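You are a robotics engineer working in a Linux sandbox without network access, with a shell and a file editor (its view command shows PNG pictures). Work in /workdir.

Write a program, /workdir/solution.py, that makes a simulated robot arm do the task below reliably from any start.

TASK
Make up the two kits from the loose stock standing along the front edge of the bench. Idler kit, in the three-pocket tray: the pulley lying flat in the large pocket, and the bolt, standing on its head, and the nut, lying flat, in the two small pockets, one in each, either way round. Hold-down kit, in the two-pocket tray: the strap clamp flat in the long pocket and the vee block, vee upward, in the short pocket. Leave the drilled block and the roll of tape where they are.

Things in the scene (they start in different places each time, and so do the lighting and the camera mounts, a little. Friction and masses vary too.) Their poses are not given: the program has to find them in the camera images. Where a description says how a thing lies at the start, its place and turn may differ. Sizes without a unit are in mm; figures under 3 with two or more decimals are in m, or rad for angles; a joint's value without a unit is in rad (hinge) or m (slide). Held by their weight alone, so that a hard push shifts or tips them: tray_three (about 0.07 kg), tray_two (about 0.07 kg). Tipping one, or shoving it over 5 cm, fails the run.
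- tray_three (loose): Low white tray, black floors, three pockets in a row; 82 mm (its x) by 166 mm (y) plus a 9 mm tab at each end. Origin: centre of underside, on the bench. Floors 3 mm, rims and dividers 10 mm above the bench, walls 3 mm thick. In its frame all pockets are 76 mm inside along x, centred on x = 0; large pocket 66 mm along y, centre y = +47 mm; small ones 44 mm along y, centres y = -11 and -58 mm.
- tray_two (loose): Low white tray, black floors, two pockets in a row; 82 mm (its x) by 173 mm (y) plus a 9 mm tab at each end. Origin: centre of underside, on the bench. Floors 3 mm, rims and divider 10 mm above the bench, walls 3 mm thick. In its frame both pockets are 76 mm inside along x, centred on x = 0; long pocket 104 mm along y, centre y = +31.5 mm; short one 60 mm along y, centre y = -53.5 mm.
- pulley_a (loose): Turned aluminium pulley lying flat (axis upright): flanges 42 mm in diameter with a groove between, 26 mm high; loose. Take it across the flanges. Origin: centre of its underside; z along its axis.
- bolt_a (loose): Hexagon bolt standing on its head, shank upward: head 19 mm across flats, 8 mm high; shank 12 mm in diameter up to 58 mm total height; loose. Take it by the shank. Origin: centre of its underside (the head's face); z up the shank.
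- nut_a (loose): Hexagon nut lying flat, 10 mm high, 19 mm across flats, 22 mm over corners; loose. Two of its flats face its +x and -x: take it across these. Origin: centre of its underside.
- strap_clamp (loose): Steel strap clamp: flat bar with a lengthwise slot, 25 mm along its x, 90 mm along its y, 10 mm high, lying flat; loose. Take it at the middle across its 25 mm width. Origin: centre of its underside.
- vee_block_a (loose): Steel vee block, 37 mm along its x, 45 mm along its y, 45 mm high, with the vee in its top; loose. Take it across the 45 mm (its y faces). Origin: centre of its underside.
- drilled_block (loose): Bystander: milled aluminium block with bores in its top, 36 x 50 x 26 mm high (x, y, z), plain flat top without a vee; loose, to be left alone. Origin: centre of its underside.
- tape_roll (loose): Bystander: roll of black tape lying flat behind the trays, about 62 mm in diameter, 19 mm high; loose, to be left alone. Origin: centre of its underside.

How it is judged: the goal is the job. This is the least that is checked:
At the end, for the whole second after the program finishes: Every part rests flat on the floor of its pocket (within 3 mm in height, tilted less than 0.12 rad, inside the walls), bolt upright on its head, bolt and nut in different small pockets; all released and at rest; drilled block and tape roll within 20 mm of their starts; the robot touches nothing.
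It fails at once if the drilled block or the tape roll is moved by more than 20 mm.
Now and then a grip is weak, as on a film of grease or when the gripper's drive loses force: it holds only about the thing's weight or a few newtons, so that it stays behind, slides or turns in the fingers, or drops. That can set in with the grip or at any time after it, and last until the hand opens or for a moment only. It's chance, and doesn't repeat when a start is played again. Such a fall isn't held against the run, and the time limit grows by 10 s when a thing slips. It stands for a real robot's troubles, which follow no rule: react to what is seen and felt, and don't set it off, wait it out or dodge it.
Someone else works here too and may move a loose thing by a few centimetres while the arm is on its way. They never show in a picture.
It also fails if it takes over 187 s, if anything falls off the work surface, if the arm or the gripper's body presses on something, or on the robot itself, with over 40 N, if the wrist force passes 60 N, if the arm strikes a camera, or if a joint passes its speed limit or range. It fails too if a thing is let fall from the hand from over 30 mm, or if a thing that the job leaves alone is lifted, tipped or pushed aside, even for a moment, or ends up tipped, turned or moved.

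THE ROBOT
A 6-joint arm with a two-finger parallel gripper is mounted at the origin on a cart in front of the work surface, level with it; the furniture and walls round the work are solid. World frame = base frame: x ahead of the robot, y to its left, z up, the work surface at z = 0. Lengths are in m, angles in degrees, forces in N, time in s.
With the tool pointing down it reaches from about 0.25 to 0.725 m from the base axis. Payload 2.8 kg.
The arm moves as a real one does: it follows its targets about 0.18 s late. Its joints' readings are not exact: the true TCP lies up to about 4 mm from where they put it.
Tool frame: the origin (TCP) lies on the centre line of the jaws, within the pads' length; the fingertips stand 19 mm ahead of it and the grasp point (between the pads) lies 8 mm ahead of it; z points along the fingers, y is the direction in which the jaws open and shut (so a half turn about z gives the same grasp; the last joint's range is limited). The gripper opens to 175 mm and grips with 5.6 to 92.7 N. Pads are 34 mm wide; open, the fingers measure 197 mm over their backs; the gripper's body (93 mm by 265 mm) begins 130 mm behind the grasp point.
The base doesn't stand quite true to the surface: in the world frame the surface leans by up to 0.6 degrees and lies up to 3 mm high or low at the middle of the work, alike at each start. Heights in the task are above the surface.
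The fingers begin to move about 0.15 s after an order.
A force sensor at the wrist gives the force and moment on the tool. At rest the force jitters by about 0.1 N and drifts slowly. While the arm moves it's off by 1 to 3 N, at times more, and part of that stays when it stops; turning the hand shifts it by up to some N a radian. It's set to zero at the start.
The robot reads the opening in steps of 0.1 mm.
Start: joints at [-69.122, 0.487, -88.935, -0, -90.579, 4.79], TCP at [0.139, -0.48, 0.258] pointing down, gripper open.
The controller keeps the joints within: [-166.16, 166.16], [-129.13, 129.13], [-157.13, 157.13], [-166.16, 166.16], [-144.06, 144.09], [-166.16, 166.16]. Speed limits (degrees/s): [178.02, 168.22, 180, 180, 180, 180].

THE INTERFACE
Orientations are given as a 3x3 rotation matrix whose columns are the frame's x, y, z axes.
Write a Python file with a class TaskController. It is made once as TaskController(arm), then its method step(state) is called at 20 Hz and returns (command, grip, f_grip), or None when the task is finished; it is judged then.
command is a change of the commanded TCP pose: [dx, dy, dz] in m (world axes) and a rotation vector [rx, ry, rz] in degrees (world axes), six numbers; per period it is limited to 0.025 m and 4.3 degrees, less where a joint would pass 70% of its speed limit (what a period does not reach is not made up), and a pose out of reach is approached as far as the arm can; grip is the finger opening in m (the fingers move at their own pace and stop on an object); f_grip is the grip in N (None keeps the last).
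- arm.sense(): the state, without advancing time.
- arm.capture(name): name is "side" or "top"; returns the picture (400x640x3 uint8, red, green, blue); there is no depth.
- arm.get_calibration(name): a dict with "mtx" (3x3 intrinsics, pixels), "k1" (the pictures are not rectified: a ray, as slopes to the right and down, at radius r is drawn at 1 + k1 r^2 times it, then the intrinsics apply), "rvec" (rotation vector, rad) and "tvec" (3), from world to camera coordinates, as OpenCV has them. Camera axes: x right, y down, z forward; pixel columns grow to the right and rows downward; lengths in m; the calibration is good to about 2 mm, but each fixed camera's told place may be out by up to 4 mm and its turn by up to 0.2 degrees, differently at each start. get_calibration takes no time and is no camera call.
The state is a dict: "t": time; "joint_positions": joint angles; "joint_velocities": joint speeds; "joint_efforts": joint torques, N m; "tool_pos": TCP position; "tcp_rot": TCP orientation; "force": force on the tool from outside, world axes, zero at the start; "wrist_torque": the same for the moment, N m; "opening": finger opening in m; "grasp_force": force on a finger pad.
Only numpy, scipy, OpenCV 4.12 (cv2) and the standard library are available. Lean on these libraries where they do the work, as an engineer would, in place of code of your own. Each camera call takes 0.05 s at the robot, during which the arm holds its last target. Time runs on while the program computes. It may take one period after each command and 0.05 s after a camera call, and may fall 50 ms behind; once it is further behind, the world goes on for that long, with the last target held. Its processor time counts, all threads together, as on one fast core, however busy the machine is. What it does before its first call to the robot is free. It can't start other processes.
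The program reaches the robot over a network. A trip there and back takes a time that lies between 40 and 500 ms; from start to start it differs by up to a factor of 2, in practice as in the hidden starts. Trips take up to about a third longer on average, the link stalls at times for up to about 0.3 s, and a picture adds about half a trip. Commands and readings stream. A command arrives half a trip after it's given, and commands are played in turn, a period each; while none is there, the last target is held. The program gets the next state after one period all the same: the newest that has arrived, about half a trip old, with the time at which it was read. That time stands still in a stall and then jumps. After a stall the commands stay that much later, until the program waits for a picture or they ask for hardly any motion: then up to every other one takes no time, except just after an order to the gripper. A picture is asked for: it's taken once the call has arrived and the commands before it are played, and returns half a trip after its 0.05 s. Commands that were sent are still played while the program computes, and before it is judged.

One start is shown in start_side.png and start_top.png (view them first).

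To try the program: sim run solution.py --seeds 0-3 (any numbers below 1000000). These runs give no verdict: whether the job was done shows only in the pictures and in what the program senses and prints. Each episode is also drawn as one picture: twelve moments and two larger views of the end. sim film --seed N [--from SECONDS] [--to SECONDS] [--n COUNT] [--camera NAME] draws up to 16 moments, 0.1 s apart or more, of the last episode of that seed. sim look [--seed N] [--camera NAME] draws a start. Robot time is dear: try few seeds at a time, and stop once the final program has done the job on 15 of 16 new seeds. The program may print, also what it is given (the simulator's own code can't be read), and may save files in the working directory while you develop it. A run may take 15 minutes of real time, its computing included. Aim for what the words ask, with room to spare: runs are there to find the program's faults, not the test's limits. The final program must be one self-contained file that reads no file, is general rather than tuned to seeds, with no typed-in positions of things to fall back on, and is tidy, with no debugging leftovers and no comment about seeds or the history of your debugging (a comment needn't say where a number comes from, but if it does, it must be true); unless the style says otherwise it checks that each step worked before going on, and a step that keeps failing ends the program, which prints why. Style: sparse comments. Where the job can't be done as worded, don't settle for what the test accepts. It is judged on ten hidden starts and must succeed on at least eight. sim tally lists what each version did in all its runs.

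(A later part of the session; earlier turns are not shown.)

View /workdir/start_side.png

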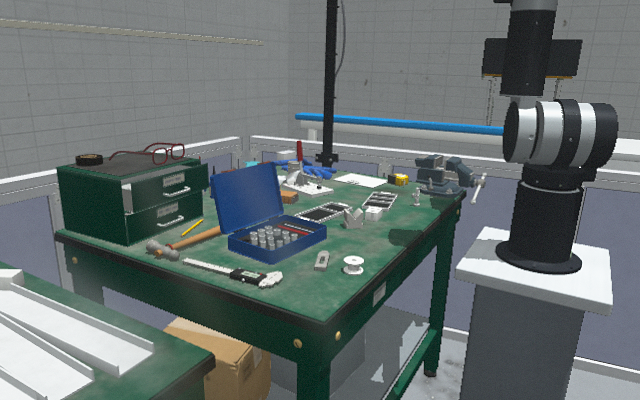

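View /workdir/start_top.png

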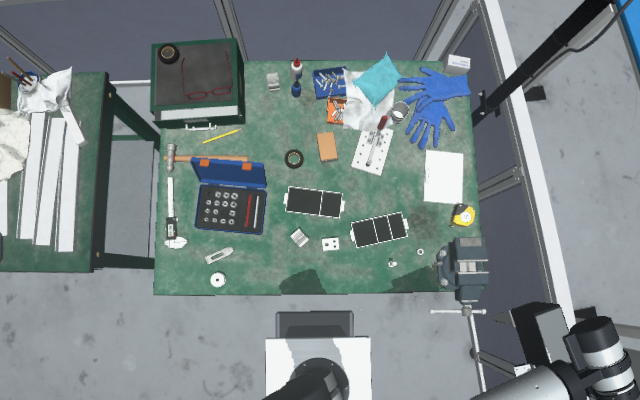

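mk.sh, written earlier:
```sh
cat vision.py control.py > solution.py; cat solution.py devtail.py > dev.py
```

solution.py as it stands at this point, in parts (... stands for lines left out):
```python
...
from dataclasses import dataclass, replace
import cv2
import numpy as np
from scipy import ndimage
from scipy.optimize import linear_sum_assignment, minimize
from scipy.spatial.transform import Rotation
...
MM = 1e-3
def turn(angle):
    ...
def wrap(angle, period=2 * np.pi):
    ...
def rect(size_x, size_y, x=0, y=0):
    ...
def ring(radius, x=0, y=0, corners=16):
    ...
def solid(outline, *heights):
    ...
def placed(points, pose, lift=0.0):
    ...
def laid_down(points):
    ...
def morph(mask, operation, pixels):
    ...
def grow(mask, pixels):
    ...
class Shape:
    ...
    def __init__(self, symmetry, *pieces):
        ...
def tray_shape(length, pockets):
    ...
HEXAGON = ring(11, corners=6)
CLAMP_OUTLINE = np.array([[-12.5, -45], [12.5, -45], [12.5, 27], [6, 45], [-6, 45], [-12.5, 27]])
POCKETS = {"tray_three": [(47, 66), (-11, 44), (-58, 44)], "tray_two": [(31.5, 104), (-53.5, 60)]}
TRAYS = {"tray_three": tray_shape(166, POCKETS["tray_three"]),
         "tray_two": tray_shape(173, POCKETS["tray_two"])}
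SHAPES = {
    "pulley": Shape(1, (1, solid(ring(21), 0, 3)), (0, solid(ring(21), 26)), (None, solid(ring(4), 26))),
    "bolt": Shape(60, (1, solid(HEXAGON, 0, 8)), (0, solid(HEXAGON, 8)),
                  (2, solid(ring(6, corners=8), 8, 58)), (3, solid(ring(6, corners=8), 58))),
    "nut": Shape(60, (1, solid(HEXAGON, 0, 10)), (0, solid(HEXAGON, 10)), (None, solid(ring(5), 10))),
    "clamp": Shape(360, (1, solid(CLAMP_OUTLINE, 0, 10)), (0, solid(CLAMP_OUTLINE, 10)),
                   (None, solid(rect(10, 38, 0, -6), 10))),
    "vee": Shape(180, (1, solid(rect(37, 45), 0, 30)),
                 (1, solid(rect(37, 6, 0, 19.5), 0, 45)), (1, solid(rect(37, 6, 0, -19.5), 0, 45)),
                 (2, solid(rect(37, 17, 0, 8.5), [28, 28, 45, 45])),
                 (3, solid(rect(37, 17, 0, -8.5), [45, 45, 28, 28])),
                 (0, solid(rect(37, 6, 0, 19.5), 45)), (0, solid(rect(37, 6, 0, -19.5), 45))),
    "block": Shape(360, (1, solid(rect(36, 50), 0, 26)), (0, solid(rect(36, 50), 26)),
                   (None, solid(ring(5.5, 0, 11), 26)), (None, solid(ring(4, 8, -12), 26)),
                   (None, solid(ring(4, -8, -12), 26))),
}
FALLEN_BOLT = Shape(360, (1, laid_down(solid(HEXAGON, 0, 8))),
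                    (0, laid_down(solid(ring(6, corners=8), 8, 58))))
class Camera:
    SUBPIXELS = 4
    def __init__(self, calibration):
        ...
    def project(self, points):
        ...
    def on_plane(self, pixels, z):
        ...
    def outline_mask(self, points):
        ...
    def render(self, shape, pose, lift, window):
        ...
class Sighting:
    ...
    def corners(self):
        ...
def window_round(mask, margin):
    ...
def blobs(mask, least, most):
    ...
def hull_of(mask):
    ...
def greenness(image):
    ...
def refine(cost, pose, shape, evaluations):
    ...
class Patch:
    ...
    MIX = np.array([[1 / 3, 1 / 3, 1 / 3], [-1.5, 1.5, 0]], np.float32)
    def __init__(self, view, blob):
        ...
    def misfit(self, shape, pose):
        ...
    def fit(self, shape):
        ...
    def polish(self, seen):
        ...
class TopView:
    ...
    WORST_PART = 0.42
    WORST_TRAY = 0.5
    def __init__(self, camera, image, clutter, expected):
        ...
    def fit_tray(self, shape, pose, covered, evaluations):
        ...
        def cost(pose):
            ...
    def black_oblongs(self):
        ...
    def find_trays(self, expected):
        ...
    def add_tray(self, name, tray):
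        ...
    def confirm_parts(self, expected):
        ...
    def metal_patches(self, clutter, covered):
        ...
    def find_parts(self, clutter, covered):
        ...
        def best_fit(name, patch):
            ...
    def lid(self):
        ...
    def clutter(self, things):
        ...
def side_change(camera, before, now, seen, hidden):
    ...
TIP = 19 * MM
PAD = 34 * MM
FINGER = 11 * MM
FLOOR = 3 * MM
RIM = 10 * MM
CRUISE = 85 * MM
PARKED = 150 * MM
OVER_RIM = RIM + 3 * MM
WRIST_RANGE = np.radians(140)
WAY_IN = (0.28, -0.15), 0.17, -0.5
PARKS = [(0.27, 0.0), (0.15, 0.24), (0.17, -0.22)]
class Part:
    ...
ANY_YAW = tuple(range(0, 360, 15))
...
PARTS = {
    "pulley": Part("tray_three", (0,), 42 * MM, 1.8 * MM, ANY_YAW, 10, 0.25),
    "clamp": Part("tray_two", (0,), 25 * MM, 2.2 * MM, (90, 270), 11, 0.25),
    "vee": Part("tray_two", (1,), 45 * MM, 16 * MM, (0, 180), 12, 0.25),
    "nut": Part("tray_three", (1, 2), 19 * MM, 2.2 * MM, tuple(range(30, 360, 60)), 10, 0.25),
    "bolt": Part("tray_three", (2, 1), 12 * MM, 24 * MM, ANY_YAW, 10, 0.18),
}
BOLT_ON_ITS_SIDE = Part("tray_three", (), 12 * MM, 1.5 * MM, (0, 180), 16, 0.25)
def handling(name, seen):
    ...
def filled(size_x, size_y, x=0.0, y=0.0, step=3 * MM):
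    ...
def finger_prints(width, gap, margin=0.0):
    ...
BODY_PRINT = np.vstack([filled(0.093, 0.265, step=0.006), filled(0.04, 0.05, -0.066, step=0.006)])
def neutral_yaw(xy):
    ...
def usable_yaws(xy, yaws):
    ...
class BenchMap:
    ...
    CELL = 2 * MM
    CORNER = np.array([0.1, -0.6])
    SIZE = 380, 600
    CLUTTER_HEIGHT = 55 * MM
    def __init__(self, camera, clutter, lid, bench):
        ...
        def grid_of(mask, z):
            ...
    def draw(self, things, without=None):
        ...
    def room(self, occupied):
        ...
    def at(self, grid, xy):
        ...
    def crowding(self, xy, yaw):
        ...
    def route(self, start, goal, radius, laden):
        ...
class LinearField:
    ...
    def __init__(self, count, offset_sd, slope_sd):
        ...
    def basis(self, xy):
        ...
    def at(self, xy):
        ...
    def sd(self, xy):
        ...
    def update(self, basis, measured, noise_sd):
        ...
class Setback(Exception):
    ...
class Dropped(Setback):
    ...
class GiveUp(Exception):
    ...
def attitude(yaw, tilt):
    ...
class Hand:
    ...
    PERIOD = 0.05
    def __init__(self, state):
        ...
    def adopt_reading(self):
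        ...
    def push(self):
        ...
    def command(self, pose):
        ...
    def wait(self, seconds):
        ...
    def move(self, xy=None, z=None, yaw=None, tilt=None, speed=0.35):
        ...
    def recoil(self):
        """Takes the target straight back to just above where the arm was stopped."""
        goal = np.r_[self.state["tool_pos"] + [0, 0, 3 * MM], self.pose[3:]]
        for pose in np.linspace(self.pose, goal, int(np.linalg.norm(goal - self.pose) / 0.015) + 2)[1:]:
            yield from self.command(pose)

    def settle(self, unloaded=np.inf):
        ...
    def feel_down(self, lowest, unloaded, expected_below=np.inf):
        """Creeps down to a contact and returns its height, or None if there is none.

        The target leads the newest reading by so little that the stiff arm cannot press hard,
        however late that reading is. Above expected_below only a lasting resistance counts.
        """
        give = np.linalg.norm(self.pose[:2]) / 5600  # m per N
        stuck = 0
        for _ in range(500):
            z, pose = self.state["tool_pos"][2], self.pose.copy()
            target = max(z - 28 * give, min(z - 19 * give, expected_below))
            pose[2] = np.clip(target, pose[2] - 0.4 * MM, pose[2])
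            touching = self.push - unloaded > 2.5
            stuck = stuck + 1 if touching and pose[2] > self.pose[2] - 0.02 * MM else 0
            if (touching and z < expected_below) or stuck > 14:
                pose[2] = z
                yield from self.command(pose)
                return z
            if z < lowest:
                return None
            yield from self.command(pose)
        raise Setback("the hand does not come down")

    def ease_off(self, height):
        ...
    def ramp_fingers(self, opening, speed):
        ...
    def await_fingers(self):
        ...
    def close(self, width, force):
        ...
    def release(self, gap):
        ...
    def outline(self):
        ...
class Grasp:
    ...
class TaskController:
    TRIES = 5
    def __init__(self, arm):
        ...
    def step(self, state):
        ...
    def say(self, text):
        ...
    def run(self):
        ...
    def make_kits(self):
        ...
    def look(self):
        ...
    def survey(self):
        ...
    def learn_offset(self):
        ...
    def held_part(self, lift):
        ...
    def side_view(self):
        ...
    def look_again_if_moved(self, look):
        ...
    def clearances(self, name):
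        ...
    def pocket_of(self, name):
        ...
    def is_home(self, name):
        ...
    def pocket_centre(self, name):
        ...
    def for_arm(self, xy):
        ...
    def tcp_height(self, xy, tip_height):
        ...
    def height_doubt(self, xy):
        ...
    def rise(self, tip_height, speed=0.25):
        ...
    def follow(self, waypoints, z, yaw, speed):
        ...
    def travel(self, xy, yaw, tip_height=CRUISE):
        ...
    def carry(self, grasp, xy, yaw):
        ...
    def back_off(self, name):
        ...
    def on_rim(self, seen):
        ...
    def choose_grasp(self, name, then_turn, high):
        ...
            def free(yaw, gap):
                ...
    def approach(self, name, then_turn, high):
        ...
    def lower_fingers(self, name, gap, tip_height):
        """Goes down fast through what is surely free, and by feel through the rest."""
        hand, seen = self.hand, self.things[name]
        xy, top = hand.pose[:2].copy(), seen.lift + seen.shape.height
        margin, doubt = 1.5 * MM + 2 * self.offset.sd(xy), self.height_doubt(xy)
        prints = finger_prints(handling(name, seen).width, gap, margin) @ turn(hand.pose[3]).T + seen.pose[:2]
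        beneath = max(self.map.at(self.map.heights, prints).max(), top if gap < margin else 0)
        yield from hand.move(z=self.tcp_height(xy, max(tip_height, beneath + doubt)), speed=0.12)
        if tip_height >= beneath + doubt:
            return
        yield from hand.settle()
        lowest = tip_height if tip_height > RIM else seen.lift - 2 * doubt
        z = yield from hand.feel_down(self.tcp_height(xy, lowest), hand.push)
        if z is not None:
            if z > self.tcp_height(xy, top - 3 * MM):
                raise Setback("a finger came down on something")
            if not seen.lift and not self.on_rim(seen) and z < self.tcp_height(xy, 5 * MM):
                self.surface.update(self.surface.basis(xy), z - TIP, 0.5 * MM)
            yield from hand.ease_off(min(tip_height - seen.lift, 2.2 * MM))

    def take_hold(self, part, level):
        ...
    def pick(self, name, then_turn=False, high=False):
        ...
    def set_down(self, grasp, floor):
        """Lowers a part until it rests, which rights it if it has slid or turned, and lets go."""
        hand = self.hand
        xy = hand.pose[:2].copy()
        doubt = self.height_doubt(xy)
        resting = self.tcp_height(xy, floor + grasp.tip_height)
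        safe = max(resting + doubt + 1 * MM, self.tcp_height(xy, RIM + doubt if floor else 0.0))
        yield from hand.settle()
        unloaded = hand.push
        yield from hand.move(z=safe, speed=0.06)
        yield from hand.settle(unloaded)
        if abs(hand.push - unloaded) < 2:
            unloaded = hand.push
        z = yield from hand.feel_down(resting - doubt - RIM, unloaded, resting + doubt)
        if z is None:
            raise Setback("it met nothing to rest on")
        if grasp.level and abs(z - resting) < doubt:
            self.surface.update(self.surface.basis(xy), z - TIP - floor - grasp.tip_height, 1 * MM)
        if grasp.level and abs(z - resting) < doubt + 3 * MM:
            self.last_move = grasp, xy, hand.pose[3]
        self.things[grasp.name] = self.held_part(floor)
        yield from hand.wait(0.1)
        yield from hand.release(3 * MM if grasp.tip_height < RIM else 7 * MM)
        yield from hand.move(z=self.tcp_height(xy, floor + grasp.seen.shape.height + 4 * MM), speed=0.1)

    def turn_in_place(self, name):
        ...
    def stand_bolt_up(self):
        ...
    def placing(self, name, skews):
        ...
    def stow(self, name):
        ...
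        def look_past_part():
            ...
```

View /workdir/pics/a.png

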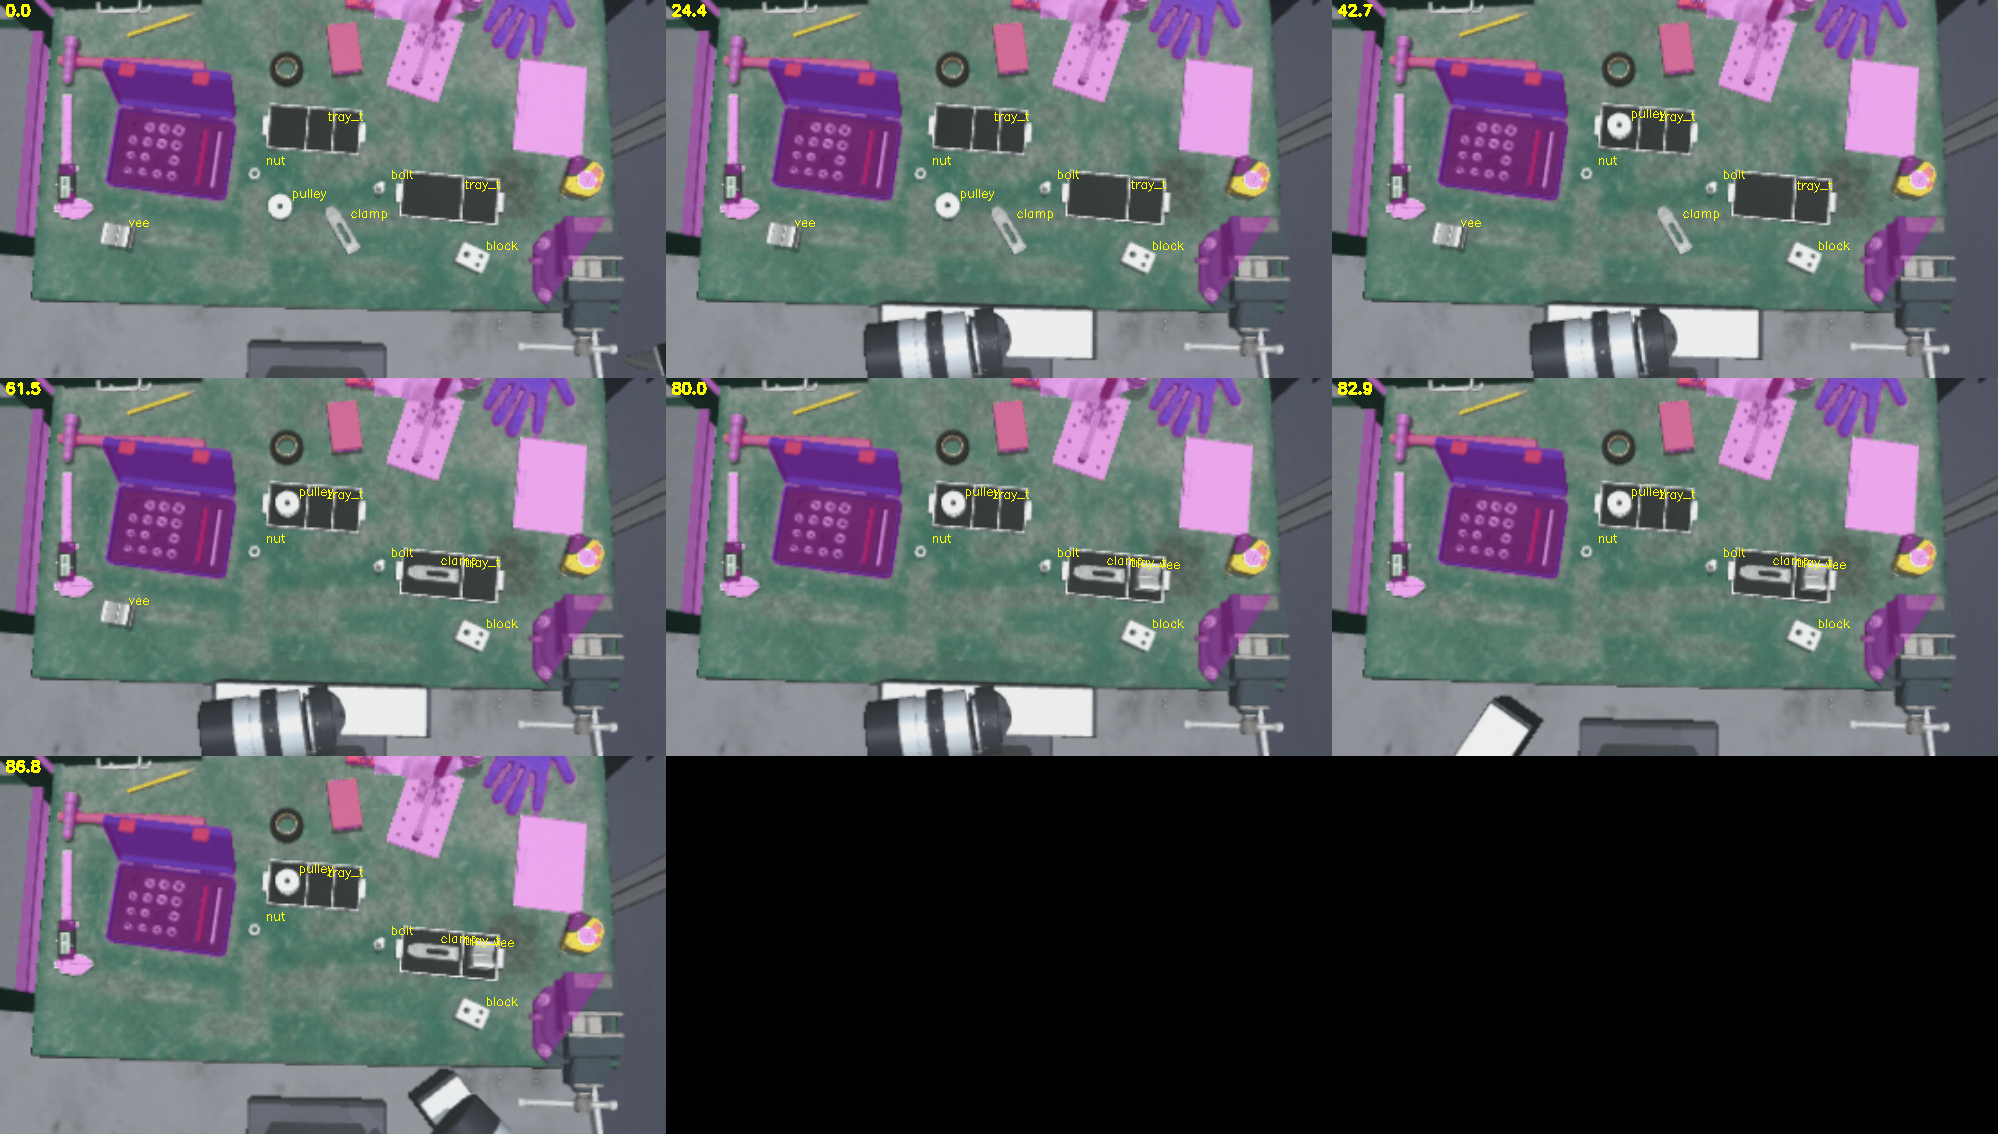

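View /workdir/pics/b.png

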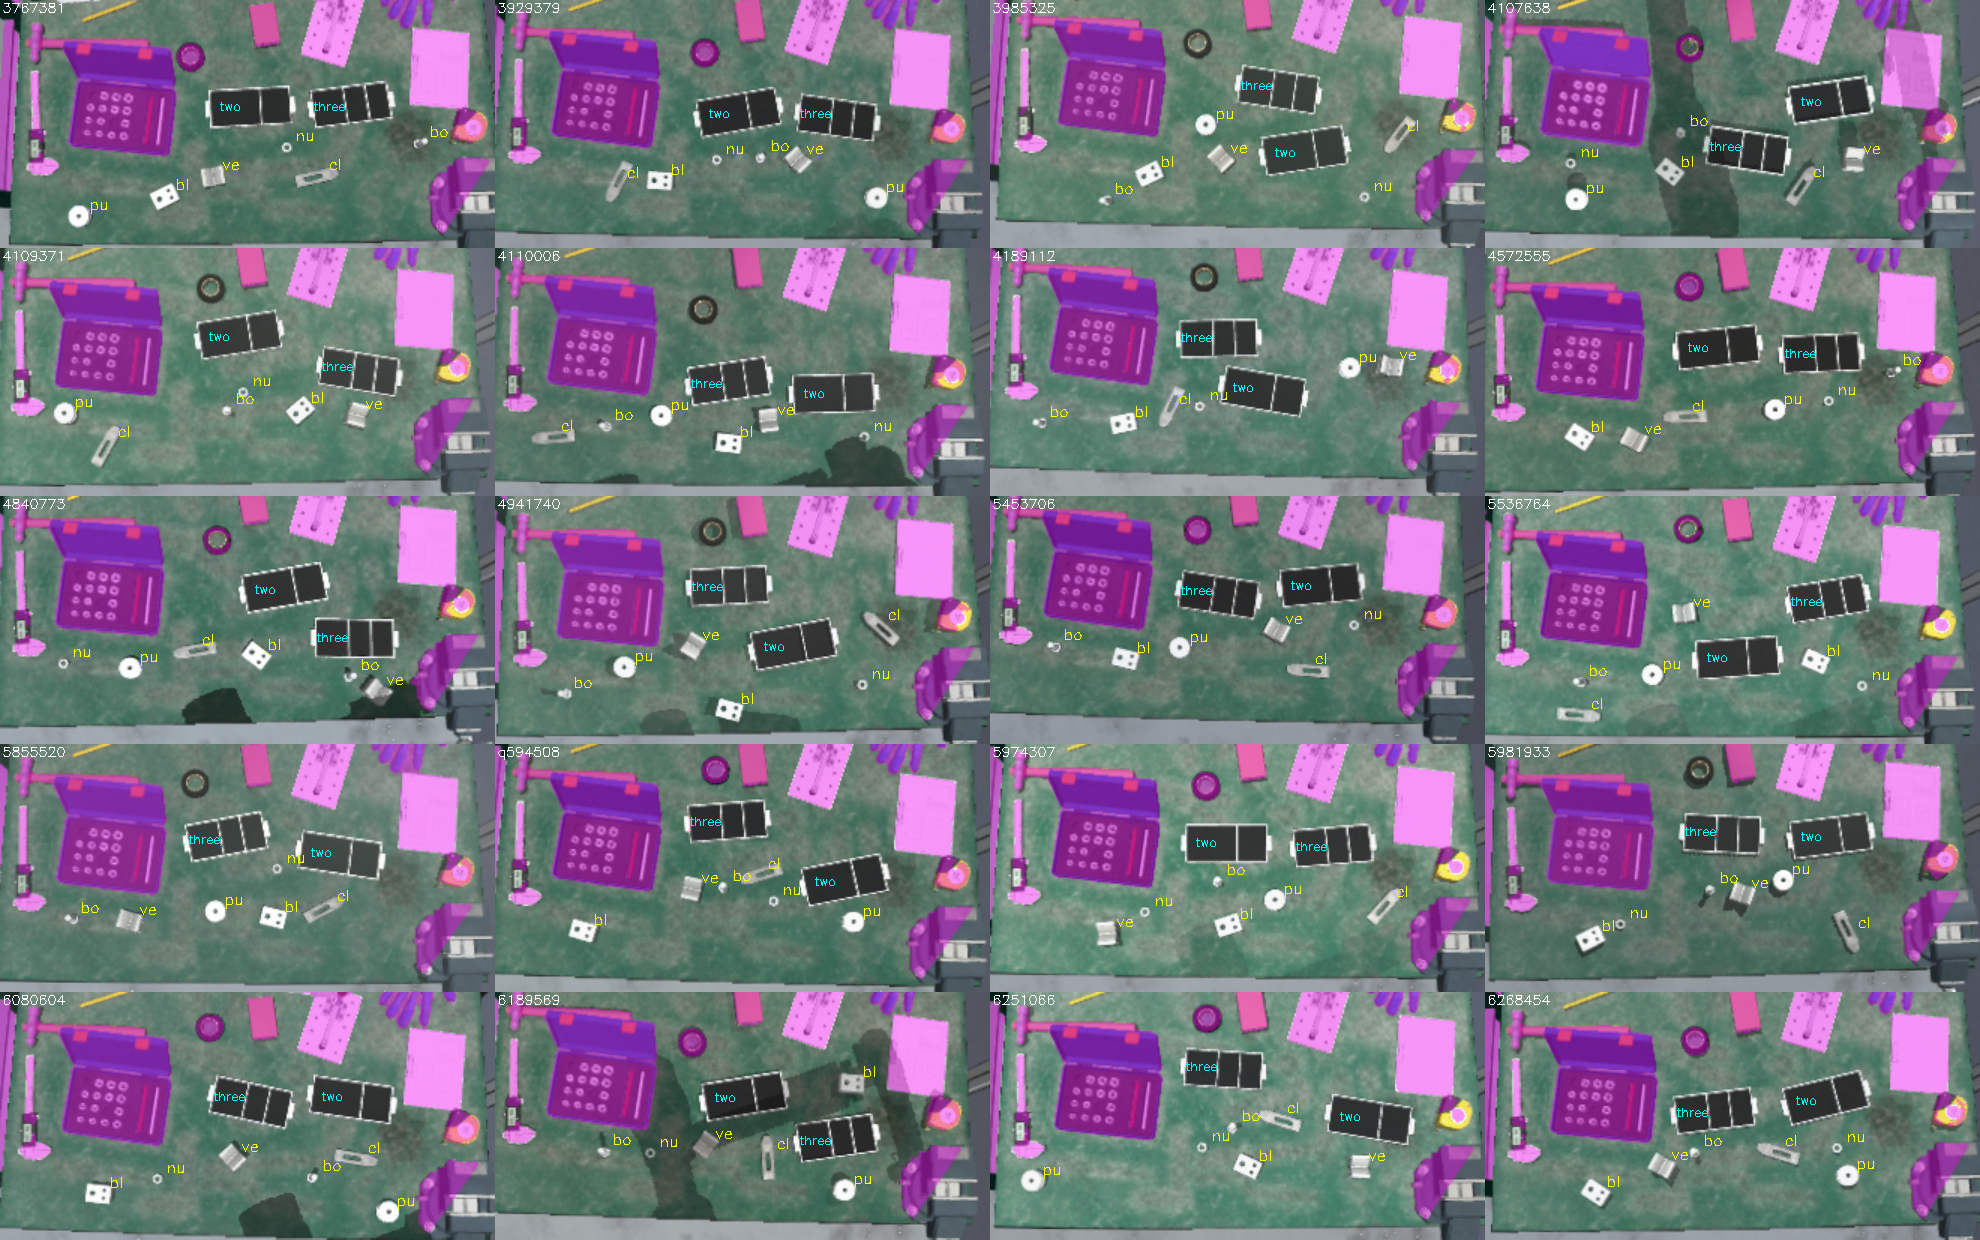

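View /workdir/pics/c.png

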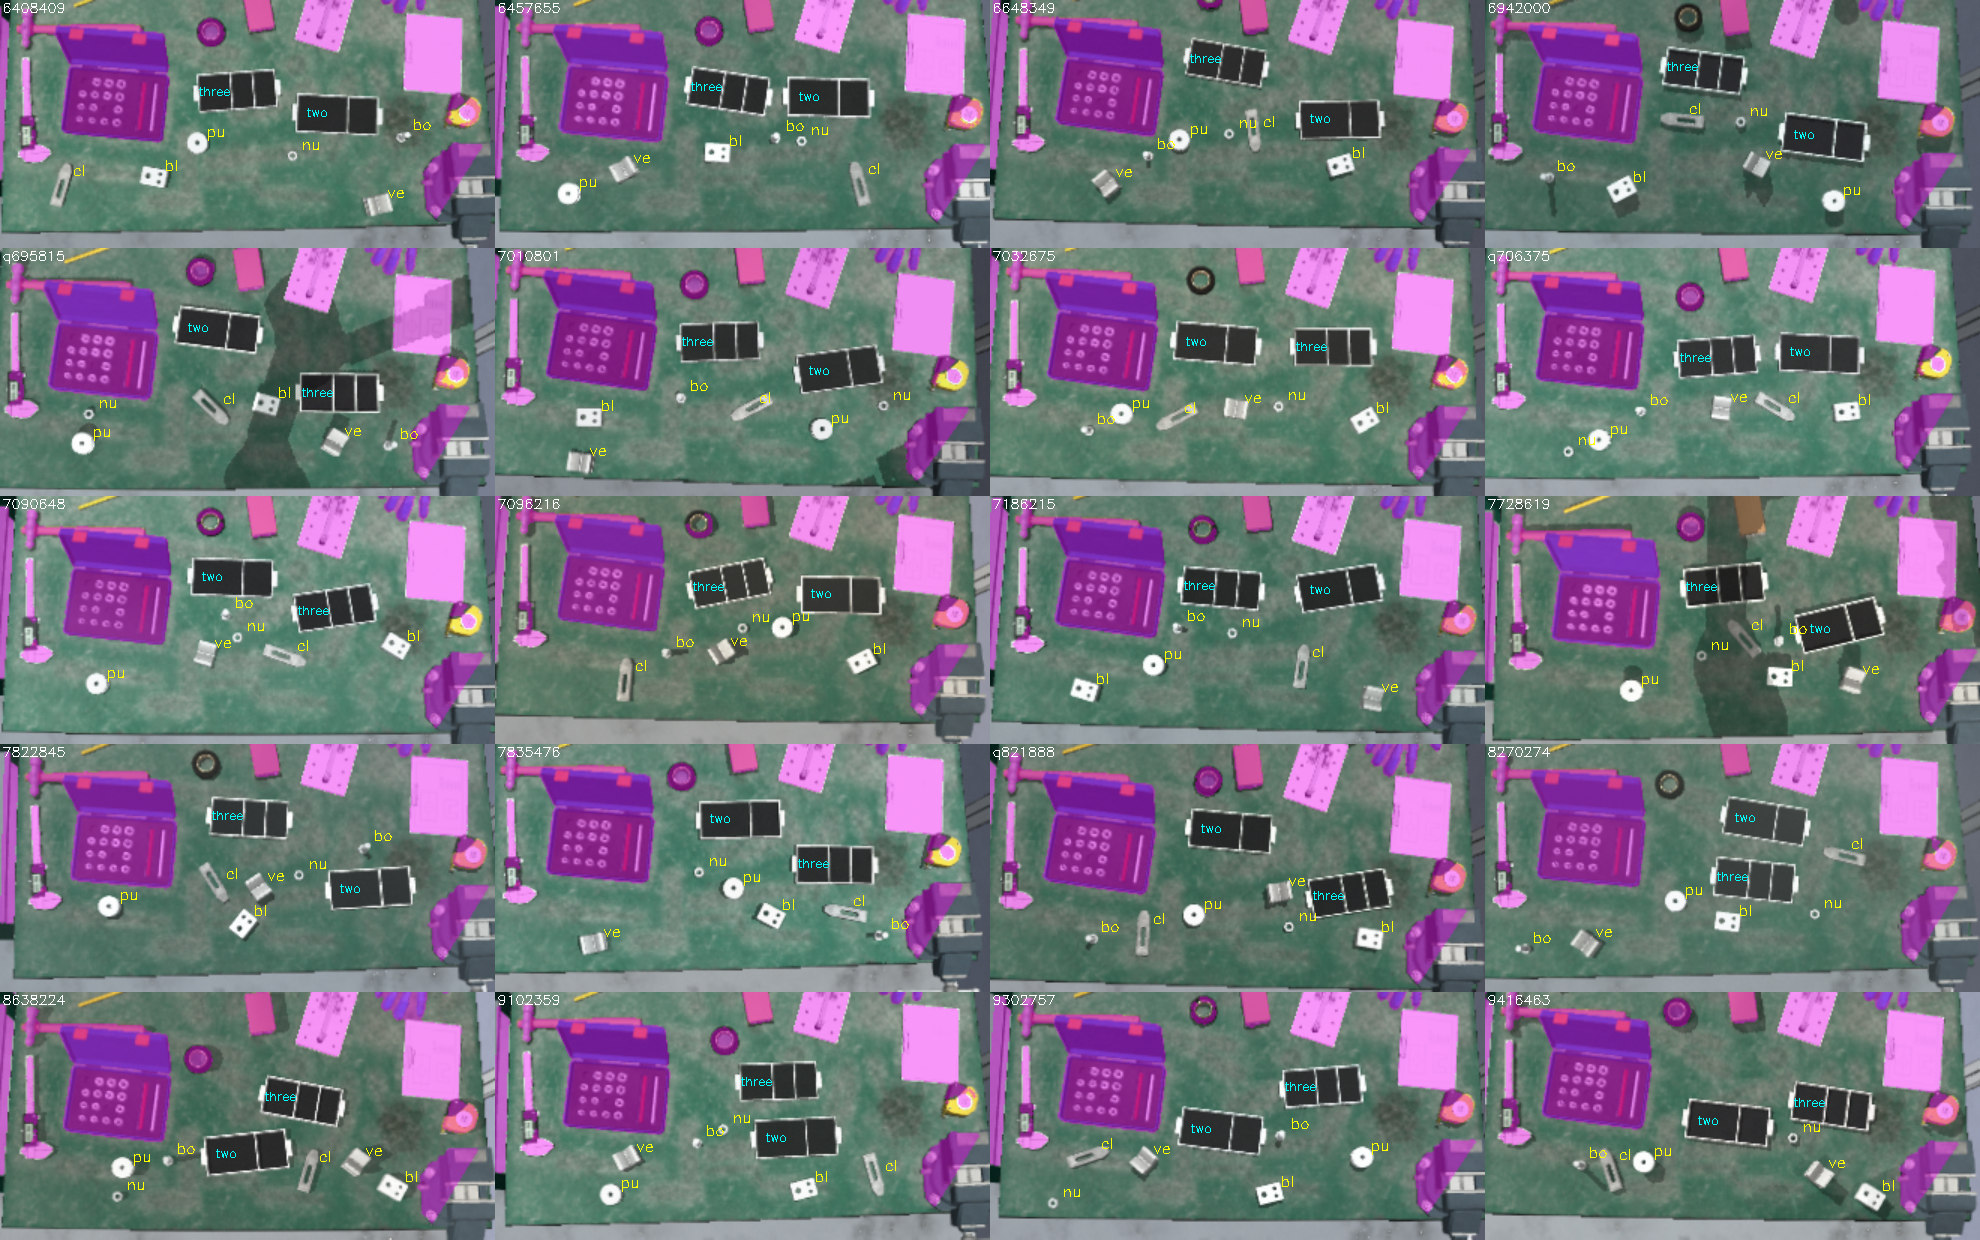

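```bash
cd /workdir; python3 - <<'E'
def rep(s,a,b):
    assert a in s,a
    return s.replace(a,b)
s=open('control.py').read()
s=rep(s,"        stuck = 0\n        for _ in range(500):\n","        stuck, free = 0, self.state[\"tool_pos\"][2]\n        for _ in range(500):\n")
s=rep(s,"            touching = self.push - unloaded > 2.5\n","            free = z if self.push - unloaded < 1 else free\n            touching = self.push - unloaded > 2.5\n")
s=rep(s,"                yield from self.command(pose)\n                return z\n","                yield from self.command(pose)\n                return z, free\n")
s=rep(s,"            if z < lowest:\n                return None\n","            if z < lowest:\n                return None, None\n")
s=rep(s,'"""Creeps down to a contact and returns its height, or None if there is none.','"""Creeps down to a stop; returns its height and that of the first touch, or Nones if there is none.')
s=rep(s,"        z = yield from hand.feel_down(self.tcp_height(xy, lowest)","        z, _ = yield from hand.feel_down(self.tcp_height(xy, lowest)")
s=rep(s,"        z = yield from hand.feel_down(resting","        z, touch = yield from hand.feel_down(resting")
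s=rep(s,"abs(z - resting) < doubt:\n","abs(z - resting) < doubt and touch - z < 0.7 * MM:\n")
open('control.py','w').write(s)
E
sh mk.sh; cat > dry.py <<'E'
import pickle,glob
from solution import *
from multiprocessing import Pool
def f(fn):
    d=pickle.load(open(fn,'rb'))
    class A:
        def get_calibration(s,n): return d['c'+n]
        def capture(s,n): return d[n][0]
        def sense(s): return dict(t=0,tool_pos=np.array([.139,-.48,.258]),tcp_rot=attitude(-1.29,0).as_matrix(),opening=.175)
    c=TaskController(A()); c.look(); out=[]
    for n,turnit in [('pulley',True)]+[(k,False) for k in PARTS]:
        c.hand.pose[3]=0
        high = n=='pulley' and not turnit and c.map.crowding(*c.placing(n,[0]))>4*MM
        yaw,gap,tip=c.choose_grasp(n,turnit,high); s=c.things[n]; xy=s.pose[:2]
        margin=1.5*MM+2*c.offset.sd(xy); b=max(c.map.at(c.map.heights,finger_prints(PARTS[n].width,gap,margin)@turn(yaw).T+xy).max(),s.shape.height if gap<margin else 0)
        cr=c.map.crowding(xy,yaw); c.hand.pose[3]=yaw
        if b>0 or cr>0 or tip!=PARTS[n].tip_height: out.append(f'{n}{"*"*turnit} gap {gap*1e3:.0f} margin {margin*1e3:.0f} tip {tip*1e3:.0f} beneath {b*1e3:.0f} crowd {cr*1e3:.0f}')
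        if turnit: c.offset.update(c.offset.basis(xy),np.zeros(2),.9*MM); continue
        ce,y2=c.placing(n,range(-40,41,10) if high else [0])
        if c.map.crowding(ce,y2)>0 or high: out.append(f'place {n} high {high} yaw {np.degrees(y2):.0f} crowd {c.map.crowding(ce,y2)*1e3:.0f}')
        c.things[n]=replace(s,pose=np.r_[ce,s.pose[2]+y2-yaw],lift=FLOOR); c.offset.update(c.offset.basis(ce),np.zeros(2),1.2*MM)
    return fn,out
with Pool(4) as p:
    for fn,o in p.map(f,sorted(glob.glob('data2/*'))+sorted(glob.glob('data/*'))):
        if o: print(fn,o)
E
OMP_NUM_THREADS=1 python3 dry.py
```

```text
data2/q102452.pkl ['vee gap 13 margin 4 tip 16 beneath 0 crowd 40', 'place bolt high False yaw 93 crowd 20']
data2/q107491.pkl ['bolt gap 25 margin 4 tip 24 beneath 10 crowd 0']
data2/q1078856.pkl ['place bolt high False yaw 102 crowd 14']
data2/q1266425.pkl ['pulley* gap 7 margin 10 tip 2 beneath 55 crowd 0']
data2/q1545141.pkl ['vee gap 25 margin 3 tip 16 beneath 10 crowd 0']
data2/q1919676.pkl ['place vee high False yaw -82 crowd 23']
data2/q2027833.pkl ['place pulley high False yaw 94 crowd 0']
data2/q220656.pkl ['place bolt high False yaw 90 crowd 21']
data2/q283845.pkl ['bolt gap 25 margin 4 tip 24 beneath 10 crowd 0']
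data2/q2998203.pkl ['place nut high False yaw 85 crowd 6', 'place bolt high False yaw 85 crowd 18']
data2/q316759.pkl ['place bolt high False yaw 93 crowd 20']
data2/q3169757.pkl ['place vee high False yaw -89 crowd 8']
data2/q3767381.pkl ['place bolt high False yaw 96 crowd 21']
data2/q4107638.pkl ['place vee high False yaw 100 crowd 23']
data2/q4109371.pkl ['pulley* gap 13 margin 11 tip 2 beneath 55 crowd 0', 'vee gap 25 margin 4 tip 16 beneath 10 crowd 0']
data2/q4110006.pkl ['vee gap 25 margin 3 tip 16 beneath 10 crowd 0']
data2/q4572555.pkl ['place bolt high False yaw 91 crowd 8']
data2/q4840773.pkl ['bolt gap 25 margin 3 tip 24 beneath 10 crowd 0']
data2/q5453706.pkl ['vee gap 25 margin 3 tip 16 beneath 10 crowd 0', 'place vee high False yaw -83 crowd 9']
data2/q5536764.pkl ['vee gap 25 margin 3 tip 16 beneath 0 crowd 6', 'place bolt high False yaw 99 crowd 22']
data2/q5974307.pkl ['bolt gap 25 margin 3 tip 24 beneath 10 crowd 0', 'place bolt high False yaw 95 crowd 16']
data2/q5981933.pkl ['place vee high False yaw -84 crowd 19']
data2/q6080604.pkl ['place vee high False yaw -97 crowd 14']
data2/q6189569.pkl ['vee gap 25 margin 4 tip 16 beneath 10 crowd 0']
data2/q6251066.pkl ['vee gap 25 margin 4 tip 16 beneath 10 crowd 0']
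data2/q6268454.pkl ['pulley gap 25 margin 3 tip 13 beneath 0 crowd 0', 'place pulley high True yaw 86 crowd 0']
data2/q695815.pkl ['vee gap 25 margin 4 tip 16 beneath 10 crowd 0']
data2/q7032675.pkl ['place bolt high False yaw 91 crowd 18']
data2/q7090648.pkl ['bolt gap 25 margin 2 tip 24 beneath 10 crowd 0']
data2/q7096216.pkl ['vee gap 25 margin 4 tip 16 beneath 10 crowd 0', 'place vee high False yaw 90 crowd 2']
data2/q7186215.pkl ['place vee high False yaw 100 crowd 20']
data2/q7728619.pkl ['bolt gap 17 margin 3 tip 24 beneath 10 crowd 0']
data2/q7822845.pkl ['bolt gap 25 margin 3 tip 24 beneath 10 crowd 0']
data2/q821888.pkl ['vee gap 23 margin 3 tip 16 beneath 10 crowd 0']
data2/q9302757.pkl ['bolt gap 21 margin 3 tip 24 beneath 10 crowd 0', 'place bolt high False yaw 94 crowd 2']
data/p0.pkl ['place vee high False yaw 96 crowd 18']
data/p12.pkl ['place nut high False yaw 82 crowd 14', 'place bolt high False yaw 82 crowd 15']
data/p15.pkl ['place vee high False yaw 86 crowd 14']
data/p16.pkl ['place nut high False yaw 86 crowd 16', 'place bolt high False yaw 86 crowd 20']
data/p17.pkl ['place vee high False yaw -87 crowd 6']
data/p19.pkl ['place bolt high False yaw 79 crowd 6']
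data/p2.pkl ['place pulley high False yaw 80 crowd 4', 'bolt gap 25 margin 3 tip 24 beneath 10 crowd 0']
data/p4.pkl ['bolt gap 25 margin 4 tip 24 beneath 10 crowd 0']
data/p5.pkl ['place pulley high False yaw 79 crowd 2']
data/p6.pkl ['bolt gap 25 margin 3 tip 24 beneath 10 crowd 0']
data/p7.pkl ['pulley* gap 11 margin 10 tip 2 beneath 10 crowd 0']
data/p9.pkl ['vee gap 23 margin 3 tip 16 beneath 0 crowd 14']
```

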